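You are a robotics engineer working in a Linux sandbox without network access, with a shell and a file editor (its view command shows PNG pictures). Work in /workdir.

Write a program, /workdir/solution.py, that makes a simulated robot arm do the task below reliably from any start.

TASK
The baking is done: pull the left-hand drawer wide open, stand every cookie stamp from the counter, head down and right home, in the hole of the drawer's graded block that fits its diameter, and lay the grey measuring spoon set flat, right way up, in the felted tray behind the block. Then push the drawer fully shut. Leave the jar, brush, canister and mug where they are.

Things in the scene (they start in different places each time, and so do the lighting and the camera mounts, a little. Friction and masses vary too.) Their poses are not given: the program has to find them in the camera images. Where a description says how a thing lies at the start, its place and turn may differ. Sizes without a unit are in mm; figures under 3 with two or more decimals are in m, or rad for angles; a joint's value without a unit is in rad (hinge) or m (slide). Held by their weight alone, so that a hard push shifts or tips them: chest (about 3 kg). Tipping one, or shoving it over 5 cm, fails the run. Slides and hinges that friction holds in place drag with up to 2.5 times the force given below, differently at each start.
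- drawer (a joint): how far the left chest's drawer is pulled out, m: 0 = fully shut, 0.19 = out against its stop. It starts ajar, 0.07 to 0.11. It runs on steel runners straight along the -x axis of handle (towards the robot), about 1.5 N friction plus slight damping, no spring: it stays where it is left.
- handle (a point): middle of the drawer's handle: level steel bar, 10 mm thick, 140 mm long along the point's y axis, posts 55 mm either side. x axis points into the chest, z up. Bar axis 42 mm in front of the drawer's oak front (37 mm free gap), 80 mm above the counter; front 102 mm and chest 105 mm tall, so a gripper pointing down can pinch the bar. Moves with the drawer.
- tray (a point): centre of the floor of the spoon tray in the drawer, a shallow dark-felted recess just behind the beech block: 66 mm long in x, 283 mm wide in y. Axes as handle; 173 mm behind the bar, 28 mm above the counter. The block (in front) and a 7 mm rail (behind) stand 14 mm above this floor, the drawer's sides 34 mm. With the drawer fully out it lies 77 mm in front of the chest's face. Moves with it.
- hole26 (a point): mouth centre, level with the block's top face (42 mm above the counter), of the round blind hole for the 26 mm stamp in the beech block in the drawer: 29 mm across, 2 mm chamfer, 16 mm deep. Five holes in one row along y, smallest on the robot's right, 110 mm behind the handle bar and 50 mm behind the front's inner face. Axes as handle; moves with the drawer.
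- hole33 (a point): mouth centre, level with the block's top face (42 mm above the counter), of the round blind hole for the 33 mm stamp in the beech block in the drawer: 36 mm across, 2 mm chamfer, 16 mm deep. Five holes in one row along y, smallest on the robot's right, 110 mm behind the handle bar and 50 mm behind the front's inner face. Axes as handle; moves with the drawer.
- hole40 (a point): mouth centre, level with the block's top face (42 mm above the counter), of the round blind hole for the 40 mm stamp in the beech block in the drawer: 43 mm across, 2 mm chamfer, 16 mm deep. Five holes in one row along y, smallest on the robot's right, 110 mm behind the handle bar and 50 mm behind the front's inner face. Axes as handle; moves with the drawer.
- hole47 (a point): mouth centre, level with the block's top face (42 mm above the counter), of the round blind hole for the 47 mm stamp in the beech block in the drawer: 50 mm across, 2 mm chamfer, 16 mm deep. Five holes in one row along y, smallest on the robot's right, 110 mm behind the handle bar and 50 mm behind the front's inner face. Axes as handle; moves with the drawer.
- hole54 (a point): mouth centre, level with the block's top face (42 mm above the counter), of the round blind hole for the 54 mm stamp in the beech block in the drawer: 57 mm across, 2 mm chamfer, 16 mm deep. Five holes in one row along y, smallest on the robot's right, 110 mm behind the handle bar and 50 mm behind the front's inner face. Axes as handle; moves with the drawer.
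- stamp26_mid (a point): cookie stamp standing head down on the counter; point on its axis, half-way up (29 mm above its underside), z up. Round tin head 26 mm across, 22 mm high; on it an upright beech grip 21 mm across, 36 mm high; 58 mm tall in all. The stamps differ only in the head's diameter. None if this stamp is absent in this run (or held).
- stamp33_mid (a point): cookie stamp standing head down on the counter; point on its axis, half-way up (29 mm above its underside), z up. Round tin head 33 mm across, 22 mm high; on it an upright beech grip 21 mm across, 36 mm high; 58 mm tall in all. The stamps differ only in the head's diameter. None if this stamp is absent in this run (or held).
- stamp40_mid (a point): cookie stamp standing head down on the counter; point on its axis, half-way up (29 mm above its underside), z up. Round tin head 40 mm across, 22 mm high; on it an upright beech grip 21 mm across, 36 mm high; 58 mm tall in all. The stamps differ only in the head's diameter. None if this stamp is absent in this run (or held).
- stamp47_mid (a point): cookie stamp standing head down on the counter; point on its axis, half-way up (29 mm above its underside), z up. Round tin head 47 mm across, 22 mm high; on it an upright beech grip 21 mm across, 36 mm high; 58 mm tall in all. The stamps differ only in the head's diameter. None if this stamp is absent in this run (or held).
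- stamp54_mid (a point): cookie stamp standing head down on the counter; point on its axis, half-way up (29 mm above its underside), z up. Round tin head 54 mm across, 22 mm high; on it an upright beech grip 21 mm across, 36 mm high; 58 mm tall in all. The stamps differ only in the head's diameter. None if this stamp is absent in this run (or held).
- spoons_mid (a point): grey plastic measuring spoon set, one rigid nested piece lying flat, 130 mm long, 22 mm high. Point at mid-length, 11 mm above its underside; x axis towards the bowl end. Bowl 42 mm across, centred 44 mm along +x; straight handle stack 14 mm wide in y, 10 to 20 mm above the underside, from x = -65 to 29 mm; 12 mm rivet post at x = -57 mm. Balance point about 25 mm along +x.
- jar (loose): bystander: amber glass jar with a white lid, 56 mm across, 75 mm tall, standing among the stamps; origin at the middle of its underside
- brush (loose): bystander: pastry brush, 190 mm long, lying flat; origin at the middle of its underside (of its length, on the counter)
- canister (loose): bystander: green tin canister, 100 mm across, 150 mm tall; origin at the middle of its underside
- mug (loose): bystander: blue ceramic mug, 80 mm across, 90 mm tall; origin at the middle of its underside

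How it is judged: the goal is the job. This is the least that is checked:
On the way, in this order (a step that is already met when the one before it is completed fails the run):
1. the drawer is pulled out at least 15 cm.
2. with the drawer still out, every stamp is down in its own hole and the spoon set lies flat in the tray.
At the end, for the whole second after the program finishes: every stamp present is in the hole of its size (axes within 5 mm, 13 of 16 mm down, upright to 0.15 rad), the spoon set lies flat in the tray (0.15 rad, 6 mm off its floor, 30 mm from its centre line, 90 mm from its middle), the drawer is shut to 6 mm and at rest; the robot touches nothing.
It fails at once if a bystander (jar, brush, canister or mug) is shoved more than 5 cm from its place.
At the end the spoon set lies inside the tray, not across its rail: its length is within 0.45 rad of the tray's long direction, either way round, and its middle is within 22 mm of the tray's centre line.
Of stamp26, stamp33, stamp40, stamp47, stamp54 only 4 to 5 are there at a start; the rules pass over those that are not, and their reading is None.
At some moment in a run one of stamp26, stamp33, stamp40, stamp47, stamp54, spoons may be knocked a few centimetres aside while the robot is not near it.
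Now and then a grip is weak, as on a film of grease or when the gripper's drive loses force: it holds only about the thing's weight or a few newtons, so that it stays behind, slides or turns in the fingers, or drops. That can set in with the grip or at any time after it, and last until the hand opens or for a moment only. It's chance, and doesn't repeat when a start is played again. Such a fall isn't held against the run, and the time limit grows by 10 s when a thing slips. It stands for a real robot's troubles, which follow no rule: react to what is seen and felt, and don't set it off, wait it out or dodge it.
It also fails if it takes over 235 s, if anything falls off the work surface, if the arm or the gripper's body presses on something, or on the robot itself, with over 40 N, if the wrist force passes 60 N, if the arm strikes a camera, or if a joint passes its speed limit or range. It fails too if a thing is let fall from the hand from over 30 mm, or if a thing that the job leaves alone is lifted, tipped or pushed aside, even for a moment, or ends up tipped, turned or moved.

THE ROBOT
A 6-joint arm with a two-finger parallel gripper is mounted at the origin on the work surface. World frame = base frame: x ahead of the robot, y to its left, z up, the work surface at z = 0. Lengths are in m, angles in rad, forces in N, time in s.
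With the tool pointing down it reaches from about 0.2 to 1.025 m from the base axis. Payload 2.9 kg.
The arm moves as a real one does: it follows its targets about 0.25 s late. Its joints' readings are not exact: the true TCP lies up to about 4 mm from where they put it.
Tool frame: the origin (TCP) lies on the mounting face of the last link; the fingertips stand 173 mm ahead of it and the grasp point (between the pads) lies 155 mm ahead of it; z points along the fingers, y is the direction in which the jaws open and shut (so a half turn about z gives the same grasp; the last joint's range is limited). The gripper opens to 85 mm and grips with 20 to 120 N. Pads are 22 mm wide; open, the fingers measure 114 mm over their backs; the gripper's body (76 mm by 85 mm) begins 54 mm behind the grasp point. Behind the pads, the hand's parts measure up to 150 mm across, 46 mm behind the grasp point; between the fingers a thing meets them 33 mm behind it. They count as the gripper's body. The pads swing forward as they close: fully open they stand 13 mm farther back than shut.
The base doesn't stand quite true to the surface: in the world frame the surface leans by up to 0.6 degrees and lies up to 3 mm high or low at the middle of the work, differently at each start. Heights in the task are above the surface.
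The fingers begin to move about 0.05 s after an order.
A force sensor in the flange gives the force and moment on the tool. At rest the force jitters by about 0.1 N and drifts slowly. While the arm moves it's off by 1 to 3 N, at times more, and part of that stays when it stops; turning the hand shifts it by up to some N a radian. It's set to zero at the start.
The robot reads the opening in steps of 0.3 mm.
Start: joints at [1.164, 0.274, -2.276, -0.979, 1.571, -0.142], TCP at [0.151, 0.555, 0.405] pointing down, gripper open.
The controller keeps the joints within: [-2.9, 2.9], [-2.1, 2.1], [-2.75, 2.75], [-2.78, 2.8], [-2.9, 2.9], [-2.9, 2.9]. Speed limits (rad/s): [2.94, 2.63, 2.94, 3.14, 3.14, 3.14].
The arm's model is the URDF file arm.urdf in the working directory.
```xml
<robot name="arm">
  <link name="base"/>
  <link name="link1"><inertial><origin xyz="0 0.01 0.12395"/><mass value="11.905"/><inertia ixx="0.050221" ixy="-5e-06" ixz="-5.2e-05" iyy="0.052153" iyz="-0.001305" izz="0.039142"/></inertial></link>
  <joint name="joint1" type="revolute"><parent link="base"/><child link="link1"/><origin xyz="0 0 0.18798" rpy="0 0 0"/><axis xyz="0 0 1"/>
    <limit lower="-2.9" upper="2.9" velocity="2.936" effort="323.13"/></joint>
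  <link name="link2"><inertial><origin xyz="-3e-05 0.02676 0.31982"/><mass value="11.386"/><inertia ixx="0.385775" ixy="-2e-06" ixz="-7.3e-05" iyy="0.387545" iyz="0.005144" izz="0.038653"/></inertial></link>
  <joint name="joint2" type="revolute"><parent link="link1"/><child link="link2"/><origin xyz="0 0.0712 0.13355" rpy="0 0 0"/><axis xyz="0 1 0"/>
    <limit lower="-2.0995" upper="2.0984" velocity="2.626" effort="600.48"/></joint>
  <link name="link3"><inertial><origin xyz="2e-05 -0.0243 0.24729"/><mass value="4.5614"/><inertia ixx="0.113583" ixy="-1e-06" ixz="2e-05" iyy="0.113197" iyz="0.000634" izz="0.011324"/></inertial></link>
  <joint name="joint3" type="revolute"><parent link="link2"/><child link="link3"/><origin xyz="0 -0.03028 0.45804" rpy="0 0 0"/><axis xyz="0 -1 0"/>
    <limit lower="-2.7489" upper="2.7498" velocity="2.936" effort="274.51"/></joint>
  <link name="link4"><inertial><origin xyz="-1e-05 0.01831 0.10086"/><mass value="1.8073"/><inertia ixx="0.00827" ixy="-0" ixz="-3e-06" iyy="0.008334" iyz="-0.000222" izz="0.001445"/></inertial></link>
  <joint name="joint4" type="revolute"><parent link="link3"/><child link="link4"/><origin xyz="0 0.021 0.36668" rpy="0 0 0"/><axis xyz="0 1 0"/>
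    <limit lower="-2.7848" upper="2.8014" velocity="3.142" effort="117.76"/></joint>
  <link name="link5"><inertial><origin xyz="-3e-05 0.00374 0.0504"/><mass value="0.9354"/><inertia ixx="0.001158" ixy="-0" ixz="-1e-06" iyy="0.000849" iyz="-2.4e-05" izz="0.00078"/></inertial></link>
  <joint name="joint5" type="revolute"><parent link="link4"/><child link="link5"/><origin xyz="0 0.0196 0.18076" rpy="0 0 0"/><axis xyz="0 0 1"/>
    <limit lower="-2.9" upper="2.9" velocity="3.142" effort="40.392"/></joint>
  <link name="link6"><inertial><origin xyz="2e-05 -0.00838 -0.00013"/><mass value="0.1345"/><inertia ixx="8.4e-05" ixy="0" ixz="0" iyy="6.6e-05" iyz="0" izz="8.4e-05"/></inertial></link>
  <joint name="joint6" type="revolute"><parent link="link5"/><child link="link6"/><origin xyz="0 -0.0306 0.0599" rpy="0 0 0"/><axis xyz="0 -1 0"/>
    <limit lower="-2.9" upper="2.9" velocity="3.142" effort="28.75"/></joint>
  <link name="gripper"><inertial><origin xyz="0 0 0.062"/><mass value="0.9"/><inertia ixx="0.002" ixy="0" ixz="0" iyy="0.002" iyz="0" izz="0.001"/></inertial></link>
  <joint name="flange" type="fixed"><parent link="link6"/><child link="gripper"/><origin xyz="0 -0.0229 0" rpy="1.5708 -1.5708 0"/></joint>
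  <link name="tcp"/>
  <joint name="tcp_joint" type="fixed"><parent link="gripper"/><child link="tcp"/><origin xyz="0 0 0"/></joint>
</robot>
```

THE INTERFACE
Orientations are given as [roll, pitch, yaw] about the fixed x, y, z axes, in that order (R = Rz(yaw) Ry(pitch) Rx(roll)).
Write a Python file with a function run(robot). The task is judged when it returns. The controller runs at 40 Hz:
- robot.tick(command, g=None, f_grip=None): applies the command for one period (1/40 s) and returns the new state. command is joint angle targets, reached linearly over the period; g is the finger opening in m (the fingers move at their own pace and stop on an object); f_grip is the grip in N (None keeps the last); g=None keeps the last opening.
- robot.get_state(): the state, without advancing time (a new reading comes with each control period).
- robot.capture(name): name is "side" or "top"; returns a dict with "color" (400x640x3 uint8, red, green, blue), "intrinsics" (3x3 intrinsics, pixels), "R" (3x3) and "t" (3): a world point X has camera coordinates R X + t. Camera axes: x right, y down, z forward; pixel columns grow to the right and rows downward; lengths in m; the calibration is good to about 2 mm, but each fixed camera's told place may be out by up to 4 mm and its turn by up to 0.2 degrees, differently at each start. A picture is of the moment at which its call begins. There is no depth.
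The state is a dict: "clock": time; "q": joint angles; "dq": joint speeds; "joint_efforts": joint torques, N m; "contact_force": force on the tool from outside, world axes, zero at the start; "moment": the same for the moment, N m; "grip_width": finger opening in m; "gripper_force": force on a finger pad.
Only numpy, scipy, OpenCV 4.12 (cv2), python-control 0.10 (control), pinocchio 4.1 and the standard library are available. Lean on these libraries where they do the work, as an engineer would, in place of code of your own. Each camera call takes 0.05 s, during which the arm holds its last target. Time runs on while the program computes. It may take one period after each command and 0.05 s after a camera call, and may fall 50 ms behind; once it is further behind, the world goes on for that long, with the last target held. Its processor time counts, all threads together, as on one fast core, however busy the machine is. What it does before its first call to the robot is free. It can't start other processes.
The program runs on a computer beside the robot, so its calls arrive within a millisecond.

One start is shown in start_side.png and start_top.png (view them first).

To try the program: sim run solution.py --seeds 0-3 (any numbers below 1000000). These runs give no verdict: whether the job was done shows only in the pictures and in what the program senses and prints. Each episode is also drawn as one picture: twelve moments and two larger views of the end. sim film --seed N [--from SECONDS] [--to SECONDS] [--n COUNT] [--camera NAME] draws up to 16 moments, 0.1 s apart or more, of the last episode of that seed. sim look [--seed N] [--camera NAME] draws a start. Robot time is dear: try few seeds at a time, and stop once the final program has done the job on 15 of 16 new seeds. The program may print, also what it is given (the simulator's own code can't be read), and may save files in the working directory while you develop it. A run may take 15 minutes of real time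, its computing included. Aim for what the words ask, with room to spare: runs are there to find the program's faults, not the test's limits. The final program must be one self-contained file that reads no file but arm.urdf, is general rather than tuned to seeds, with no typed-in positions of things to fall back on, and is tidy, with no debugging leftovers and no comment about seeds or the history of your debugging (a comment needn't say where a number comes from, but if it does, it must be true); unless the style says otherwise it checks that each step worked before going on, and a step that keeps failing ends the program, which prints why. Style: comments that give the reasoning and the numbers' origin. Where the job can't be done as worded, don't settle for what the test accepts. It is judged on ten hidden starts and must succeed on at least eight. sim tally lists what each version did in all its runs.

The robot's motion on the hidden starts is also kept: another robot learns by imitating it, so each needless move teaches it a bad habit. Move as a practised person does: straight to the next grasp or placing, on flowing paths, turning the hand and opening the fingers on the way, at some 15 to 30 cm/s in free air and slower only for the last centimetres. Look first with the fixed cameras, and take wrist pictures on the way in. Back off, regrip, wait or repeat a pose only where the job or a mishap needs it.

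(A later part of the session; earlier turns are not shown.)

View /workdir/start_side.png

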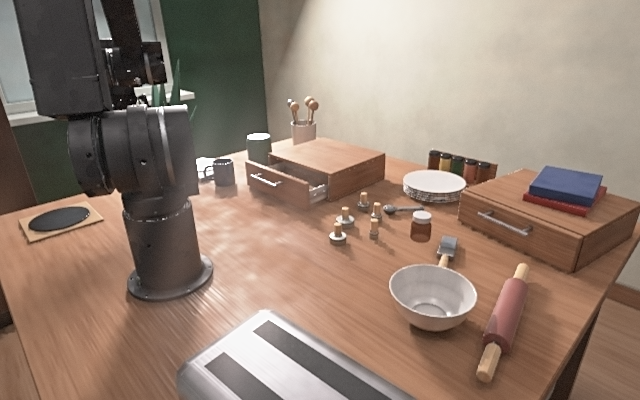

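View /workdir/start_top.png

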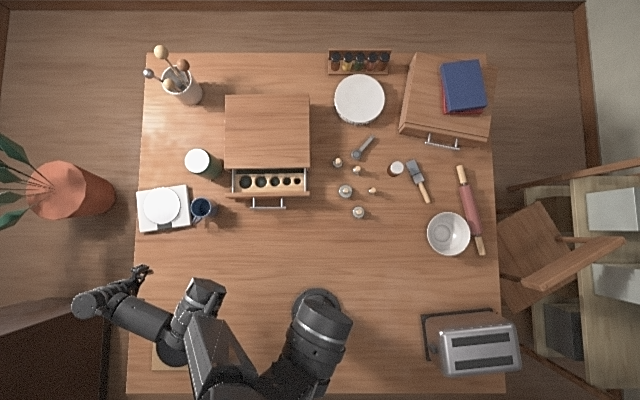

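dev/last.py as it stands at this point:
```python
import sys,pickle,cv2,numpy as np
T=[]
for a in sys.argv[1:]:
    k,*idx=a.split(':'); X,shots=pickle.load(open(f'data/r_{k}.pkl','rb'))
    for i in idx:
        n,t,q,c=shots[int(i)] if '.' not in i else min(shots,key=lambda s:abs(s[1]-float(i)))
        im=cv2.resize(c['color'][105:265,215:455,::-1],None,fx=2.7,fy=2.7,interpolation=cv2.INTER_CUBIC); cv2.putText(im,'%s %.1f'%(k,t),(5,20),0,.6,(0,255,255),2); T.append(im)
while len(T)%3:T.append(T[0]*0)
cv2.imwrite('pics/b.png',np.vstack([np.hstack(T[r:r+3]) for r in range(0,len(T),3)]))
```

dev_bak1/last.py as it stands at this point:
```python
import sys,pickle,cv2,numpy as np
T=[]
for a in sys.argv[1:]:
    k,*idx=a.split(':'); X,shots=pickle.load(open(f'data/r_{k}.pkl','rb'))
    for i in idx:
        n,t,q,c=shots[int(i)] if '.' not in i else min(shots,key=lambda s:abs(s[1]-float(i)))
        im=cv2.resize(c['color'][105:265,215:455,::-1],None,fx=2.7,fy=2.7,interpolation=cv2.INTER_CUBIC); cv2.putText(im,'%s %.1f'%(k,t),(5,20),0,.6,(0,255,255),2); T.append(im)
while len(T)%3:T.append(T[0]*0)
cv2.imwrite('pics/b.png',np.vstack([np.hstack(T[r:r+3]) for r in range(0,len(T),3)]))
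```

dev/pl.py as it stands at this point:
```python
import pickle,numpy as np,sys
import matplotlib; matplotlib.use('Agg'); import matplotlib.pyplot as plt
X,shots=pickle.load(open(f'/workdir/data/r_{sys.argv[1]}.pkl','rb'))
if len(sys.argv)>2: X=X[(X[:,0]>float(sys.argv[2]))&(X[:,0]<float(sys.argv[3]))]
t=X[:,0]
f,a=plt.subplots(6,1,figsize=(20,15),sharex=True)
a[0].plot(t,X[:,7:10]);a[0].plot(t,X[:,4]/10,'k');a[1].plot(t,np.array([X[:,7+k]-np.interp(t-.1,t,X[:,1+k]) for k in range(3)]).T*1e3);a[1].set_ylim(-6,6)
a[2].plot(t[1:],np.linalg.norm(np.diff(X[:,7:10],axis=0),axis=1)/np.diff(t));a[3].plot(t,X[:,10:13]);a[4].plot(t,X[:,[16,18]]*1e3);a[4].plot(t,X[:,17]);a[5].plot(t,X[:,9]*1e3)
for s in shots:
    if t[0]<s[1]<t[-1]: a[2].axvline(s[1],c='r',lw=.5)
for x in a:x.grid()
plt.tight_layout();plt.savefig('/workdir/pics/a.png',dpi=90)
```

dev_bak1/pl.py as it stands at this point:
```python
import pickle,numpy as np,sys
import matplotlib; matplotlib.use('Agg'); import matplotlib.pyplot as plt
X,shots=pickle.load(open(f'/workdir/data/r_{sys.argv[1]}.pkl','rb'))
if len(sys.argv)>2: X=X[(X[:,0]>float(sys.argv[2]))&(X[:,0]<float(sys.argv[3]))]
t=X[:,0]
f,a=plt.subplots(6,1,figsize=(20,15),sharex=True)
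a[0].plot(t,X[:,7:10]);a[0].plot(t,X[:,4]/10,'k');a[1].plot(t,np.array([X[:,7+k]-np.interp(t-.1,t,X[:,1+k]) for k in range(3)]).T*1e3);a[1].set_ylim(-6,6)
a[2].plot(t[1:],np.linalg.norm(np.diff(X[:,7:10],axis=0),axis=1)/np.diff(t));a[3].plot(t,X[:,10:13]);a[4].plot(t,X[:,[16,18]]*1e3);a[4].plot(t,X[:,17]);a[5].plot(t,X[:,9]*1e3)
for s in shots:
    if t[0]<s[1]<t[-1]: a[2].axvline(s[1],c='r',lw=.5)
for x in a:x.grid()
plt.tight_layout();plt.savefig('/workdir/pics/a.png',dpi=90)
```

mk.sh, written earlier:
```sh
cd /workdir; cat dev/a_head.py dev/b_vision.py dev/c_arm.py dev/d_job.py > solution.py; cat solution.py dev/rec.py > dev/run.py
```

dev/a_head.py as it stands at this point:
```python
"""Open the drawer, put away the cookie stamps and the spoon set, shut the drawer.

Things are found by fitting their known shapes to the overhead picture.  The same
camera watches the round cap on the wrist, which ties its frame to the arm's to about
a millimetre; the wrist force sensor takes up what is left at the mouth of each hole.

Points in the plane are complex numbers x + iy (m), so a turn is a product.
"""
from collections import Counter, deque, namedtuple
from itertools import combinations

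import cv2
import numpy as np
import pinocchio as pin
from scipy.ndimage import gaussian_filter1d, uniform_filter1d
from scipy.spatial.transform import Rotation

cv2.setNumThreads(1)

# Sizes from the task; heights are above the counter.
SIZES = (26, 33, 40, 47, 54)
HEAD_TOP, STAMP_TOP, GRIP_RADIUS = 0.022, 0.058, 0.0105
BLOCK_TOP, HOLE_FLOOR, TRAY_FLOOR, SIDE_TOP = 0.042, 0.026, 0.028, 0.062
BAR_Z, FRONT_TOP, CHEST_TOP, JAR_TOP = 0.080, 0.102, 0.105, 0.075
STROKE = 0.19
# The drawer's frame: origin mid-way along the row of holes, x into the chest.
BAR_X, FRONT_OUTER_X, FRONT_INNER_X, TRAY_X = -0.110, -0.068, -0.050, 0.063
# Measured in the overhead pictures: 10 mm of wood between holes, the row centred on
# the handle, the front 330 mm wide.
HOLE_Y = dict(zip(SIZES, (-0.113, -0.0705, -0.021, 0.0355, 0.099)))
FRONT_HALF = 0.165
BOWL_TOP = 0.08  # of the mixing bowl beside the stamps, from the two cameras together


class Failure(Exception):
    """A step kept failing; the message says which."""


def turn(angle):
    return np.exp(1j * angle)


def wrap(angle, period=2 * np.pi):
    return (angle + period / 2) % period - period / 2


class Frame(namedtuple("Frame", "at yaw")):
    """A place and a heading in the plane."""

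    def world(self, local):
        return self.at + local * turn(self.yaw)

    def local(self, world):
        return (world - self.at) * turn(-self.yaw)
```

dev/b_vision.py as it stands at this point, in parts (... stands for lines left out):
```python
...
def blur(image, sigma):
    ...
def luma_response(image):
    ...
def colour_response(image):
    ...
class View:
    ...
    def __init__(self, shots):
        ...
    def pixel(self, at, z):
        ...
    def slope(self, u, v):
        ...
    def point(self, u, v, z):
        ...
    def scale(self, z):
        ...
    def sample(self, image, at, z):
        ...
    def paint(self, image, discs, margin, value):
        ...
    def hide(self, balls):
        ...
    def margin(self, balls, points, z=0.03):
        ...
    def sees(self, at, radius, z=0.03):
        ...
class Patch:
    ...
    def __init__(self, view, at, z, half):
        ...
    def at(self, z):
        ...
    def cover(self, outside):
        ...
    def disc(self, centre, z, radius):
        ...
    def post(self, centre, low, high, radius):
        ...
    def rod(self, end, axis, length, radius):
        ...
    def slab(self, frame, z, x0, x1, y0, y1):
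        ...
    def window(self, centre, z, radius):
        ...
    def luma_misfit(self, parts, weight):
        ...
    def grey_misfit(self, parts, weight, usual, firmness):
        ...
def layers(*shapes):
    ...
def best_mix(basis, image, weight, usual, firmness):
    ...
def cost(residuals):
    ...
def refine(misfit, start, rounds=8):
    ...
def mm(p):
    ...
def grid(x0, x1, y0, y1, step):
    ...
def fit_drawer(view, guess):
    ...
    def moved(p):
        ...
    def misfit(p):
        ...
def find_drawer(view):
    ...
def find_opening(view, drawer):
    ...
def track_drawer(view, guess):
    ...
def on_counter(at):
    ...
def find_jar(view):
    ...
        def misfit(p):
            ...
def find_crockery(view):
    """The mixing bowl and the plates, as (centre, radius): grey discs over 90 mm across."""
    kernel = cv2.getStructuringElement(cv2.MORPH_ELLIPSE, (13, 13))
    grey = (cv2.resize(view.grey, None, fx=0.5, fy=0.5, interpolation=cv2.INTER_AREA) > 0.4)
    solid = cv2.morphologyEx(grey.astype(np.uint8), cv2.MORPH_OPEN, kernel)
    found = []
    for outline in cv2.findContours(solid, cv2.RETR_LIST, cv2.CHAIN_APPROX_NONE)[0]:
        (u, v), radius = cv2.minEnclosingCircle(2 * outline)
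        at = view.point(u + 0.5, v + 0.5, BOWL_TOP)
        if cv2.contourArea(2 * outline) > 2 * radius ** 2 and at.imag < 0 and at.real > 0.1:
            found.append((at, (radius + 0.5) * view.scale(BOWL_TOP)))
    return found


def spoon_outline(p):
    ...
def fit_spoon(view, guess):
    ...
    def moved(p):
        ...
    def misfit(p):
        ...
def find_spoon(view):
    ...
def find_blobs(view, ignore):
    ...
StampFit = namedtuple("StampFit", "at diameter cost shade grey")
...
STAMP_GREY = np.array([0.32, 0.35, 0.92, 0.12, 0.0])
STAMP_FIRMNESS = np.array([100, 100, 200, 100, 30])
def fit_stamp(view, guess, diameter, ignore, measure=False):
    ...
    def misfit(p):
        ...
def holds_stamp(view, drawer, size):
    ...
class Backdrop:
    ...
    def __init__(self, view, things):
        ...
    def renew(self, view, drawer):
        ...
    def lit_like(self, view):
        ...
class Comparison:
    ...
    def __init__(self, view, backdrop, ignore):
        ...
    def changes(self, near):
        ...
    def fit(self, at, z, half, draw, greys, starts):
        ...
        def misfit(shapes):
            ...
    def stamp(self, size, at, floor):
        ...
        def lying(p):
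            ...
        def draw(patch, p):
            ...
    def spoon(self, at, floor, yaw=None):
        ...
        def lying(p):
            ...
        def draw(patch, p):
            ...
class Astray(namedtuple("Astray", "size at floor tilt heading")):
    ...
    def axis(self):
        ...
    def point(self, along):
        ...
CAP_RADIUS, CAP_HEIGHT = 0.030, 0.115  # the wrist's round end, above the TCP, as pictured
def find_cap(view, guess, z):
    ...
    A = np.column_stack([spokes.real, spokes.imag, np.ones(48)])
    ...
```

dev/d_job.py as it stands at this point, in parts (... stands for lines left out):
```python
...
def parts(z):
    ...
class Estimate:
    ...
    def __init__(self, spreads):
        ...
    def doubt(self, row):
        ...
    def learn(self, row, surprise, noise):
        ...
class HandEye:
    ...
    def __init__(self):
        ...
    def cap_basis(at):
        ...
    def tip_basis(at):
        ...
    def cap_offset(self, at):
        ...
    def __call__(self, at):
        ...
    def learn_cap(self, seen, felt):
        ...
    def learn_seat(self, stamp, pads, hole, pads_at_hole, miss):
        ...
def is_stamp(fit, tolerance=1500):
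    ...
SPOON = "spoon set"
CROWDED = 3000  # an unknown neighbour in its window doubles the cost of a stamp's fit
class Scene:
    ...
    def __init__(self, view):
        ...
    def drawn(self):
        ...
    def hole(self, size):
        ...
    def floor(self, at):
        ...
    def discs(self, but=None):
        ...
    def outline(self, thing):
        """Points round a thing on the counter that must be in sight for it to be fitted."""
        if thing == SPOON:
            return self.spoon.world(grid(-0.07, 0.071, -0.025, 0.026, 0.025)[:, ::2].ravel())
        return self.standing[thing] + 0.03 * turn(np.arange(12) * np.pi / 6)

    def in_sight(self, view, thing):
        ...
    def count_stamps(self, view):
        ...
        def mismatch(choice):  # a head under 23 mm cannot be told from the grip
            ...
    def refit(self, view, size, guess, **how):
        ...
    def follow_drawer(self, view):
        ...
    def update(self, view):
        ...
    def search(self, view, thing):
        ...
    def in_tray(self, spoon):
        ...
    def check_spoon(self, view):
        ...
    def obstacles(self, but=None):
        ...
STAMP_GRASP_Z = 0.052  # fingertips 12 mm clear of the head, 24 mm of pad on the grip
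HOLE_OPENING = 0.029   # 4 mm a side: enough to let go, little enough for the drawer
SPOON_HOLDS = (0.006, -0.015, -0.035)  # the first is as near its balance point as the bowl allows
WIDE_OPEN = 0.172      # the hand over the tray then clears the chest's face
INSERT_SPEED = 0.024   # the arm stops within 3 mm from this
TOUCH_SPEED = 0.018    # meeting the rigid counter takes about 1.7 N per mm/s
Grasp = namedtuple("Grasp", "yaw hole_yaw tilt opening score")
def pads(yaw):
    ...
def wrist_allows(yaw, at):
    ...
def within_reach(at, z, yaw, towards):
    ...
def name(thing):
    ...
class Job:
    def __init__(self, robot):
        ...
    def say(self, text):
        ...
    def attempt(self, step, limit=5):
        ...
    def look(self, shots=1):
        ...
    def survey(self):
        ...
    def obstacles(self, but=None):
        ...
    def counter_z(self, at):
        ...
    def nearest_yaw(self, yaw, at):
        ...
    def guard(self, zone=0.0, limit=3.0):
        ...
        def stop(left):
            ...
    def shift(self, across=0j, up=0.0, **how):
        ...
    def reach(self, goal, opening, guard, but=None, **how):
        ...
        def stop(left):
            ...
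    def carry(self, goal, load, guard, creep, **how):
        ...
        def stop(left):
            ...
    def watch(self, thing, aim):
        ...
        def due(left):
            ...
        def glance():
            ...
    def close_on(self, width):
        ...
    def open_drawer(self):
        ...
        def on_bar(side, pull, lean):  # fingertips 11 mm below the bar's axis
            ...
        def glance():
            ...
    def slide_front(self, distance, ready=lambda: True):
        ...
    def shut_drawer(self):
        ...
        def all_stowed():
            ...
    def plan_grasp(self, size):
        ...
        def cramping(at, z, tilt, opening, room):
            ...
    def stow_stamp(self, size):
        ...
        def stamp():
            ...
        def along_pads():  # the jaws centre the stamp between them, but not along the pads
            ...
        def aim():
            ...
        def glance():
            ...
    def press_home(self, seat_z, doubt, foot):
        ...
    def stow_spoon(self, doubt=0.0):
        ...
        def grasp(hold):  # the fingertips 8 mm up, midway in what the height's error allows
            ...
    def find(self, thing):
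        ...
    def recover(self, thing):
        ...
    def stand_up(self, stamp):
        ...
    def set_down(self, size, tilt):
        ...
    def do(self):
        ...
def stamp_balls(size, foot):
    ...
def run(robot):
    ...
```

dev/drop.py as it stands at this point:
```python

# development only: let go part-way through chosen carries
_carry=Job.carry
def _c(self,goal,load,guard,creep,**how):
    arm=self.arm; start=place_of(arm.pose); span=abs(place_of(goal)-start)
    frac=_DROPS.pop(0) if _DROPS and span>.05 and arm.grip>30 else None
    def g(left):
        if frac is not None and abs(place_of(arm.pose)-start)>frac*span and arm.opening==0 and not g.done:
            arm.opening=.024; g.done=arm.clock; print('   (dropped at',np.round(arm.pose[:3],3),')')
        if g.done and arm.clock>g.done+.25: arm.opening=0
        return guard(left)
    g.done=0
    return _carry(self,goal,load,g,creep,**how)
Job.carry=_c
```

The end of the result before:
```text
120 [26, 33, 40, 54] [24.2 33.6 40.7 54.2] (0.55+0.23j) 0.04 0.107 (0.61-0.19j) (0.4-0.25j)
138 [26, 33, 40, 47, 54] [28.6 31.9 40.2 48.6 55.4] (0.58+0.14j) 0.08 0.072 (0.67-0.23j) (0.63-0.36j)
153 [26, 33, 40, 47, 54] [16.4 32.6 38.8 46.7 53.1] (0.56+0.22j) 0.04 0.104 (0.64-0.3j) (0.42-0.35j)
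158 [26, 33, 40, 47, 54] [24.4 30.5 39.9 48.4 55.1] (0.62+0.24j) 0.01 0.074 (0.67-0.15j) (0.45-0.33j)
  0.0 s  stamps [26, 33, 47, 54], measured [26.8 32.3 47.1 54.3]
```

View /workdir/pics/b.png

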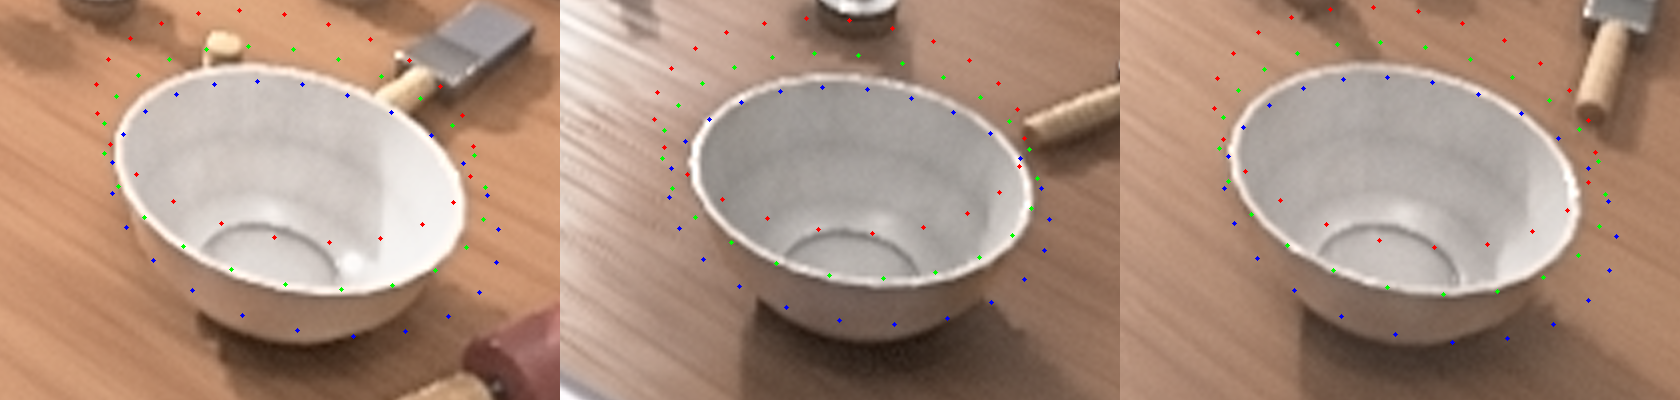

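```bash
cd /workdir && sed -i 's/BOWL_TOP = 0.08 /BOWL_TOP = 0.075 /' dev/a_head.py && sed -i 's/(radius + 0.5) \* view.scale(BOWL_TOP)/(radius - 1) * view.scale(BOWL_TOP)/' dev/b_vision.py && sed -i 's/grid(-0.07, 0.071, -0.025/grid(-0.075, 0.076, -0.025/' dev/d_job.py && sh dev/mk.sh && sim run dev/run.py --seeds 10,11; (cat dev/run.py dev/drop.py; echo "_DROPS=[None,.85,None,.4,None,.7,None,.3,None,.4]") > dev/run2.py; sed -i 's/if _DROPS and span>.05/if _DROPS and span>.05/' dev/run2.py; sim run dev/run2.py --seeds 6
```

```text
seed 10: ran (41.18 s, 0.18 s of it while the program computed)
  peaks (forces smoothed over 0.04 s; joint_speed as a share of its limit): {'wrist_N': 15.74, 'joint_speed': 0.47}
  printed:
      0.0 s  stamps [26, 33, 40, 54], measured [22.9 32.6 41.6 55. ]
      4.9 s  handle drawn out to 186 mm
       glance 54 True 0.105
     12.6 s  54 mm stamp seated, -2.6-3.3j 0.4 pressed 18 [-0.04  0.48 -0.06  0.04  0.83]
       glance 40 True 0.116
     18.2 s  40 mm stamp seated, 0.1-0.1j 0.5 pressed 0 [0.48 0.74 0.   0.04 0.16]
       glance 33 True 0.093
     23.6 s  33 mm stamp seated, 0.1-0.1j -0.1 pressed 0 [0.22 0.74 0.   0.04 0.58]
       glance 26 True 0.115
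     29.1 s  26 mm stamp seated, 0.4+0.0j 1.3 pressed 0 [0.22 0.22 0.   0.04 0.9 ]
       glance spoon set True 0.14
     34.6 s  spoon touch 0.5
     34.7 s  spoon set laid in the tray
       check 4.1j 895 1.57
     39.9 s  shut: touch -3.7
     39.9 s  the drawer is shut
    rec 62249
seed 11: ran (43.67 s, 0.22 s of it while the program computed)
  peaks (forces smoothed over 0.04 s; joint_speed as a share of its limit): {'wrist_N': 13.31, 'joint_speed': 0.43}
  printed:
      0.0 s  stamps [26, 33, 47, 54], measured [26.8 31.8 47.1 54.3]
      4.6 s  handle drawn out to 187 mm
       glance 54 True 0.121
     11.1 s  54 mm stamp seated, 0.1+0.0j 1.2 pressed 0 [-0.84 -0.84  0.    0.04  0.39]
       glance 47 True 0.115
     16.1 s  the grip has gone weak
     19.3 s  47 mm stamp seated, 0.2+0.2j 1.9 pressed 0 [-0.84 -0.84  0.    0.04  0.  ]
       glance 33 True 0.109
     24.6 s  33 mm stamp seated, -1.7+0.5j -2.0 pressed 1 [-0.84 -0.84  0.    0.04  0.  ]
       glance 26 True 0.109
     31.1 s  26 mm stamp seated, 0.2-0.1j -2.9 pressed 0 [-0.58 -0.58  0.    0.04  0.62]
       glance spoon set True 0.163
     37.2 s  spoon touch -2.9
     37.3 s  spoon set laid in the tray
       check (0.9-0.8j) 1076 4.72
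     42.4 s  shut: touch -2.3
     42.4 s  the drawer is shut
    rec 699132
seed 10 drawn, picture: /workdir/pics/film_45_10.png
seed 11 drawn, picture: /workdir/pics/film_45_11.png
2 run
seed 6: ran (112.58 s, 0.68 s of it while the program computed)
  peaks (forces smoothed over 0.04 s; joint_speed as a share of its limit): {'wrist_N': 35.43, 'joint_speed': 0.55}
  printed:
      0.0 s  stamps [26, 33, 40, 47, 54], measured [26.1 33.9 39.5 47.2 54.7]
      4.5 s  handle drawn out to 186 mm
       glance 54 True 0.149
     13.1 s  54 mm stamp seated, -1.2+0.2j 1.3 pressed 0 [-0.79 -0.79  0.    0.04  0.39]
       glance 47 True 0.149
       (dropped at [0.468 0.152 0.14 ] )
     19.9 s  the grip has gone weak
     20.3 s  the 47 mm stamp slipped from the fingers
     22.1 s  found Astray(size=47, at=np.complex128(0.5107170372273131+0.1990380384282762j), floor=0.028, tilt=1.52429675923114, heading=np.float64(0.29056031185512743))
     29.3 s  found Astray(size=47, at=np.complex128(0.49935706571695204+0.1882760268533196j), floor=0.028, tilt=0.07665083793951814, heading=np.float64(-1.7184668782738917))
     37.9 s  found Astray(size=47, at=np.complex128(0.5029304240545974-0.03160201378137774j), floor=0, tilt=0.04482235835541756, heading=np.float64(-0.9341885453938863))
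     39.0 s  moved: 26 mm stamp
       glance 47 True 0.069
     43.4 s  47 mm stamp seated, 0.1+0.1j 0.3 pressed 0 [-2.36 -2.36  0.    0.04  0.39]
       glance 40 True 0.102
       (dropped at [0.545 0.039 0.173] )
     47.3 s  the grip has gone weak
     47.7 s  the 40 mm stamp slipped from the fingers
     52.1 s  found Astray(size=40, at=np.complex128(0.5496232939060072-0.13206095336694065j), floor=0, tilt=0.09281449739306272, heading=np.float64(-1.2317591883279553))
       glance 40 True 0.096
     58.6 s  40 mm stamp seated, -0.9+0.0j 0.8 pressed 2 [-2.36 -2.36  0.    0.04  0.  ]
       glance 33 True 0.122
       (dropped at [0.448 0.01  0.142] )
     63.6 s  the grip has gone weak
     64.0 s  the 33 mm stamp slipped from the fingers
     65.8 s  found Astray(size=33, at=np.complex128(0.4566199440389247+0.03115699972742986j), floor=0, tilt=0.07949649994457067, heading=np.float64(-1.2496719047031468))
       glance 33 True 0.082
     71.4 s  33 mm stamp seated, -1.5-0.9j -0.1 pressed 9 [-3.14 -2.62  0.2   0.04  2.6 ]
       glance 26 True 0.119
       (dropped at [ 0.528 -0.125  0.141] )
     75.5 s  the grip has gone weak
     75.9 s  the 26 mm stamp slipped from the fingers
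     77.7 s  found Astray(size=26, at=np.complex128(0.5515810324117888-0.05533912420625563j), floor=0, tilt=1.2958934366521142, heading=np.float64(0.9433852727640907))
     88.2 s  found Astray(size=26, at=np.complex128(0.47989792703562006-0.04998227999756231j), floor=0, tilt=0.027169570304324514, heading=np.float64(-1.8897591076187827))
       glance 26 True 0.096
     93.5 s  26 mm stamp seated, -1.9+0.9j -0.0 pressed 10 [-2.63 -2.63  0.    0.04  0.89]
       glance spoon set True 0.133
       (dropped at [ 0.603 -0.023  0.169] )
     98.2 s  the grip has gone weak
     98.7 s  spoon lost 134.0
     98.7 s  the spoon set slipped
    100.3 s  found Frame(at=np.complex128(0.5852563349122238-0.0332695618052562j), yaw=np.float64(0.8188762824435944))
       glance spoon set True 0.134
    106.0 s  spoon touch 0.1
    106.2 s  spoon set laid in the tray
       check (-2.5+8.3j) 802 1.58
    111.3 s  shut: touch -2.8
    111.3 s  the drawer is shut
    rec 984838
seed 6 drawn, picture: /workdir/pics/film_46_6.png
1 run
```

View /workdir/pics/film_46_6.png

```bash
cd /workdir && python3 dev/last.py 984838:22.1:29.3:77.7:88.2:100.3:-1; python3 dev/pl.py 984838 18 112
```

View /workdir/pics/b.png

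View /workdir/pics/a.png

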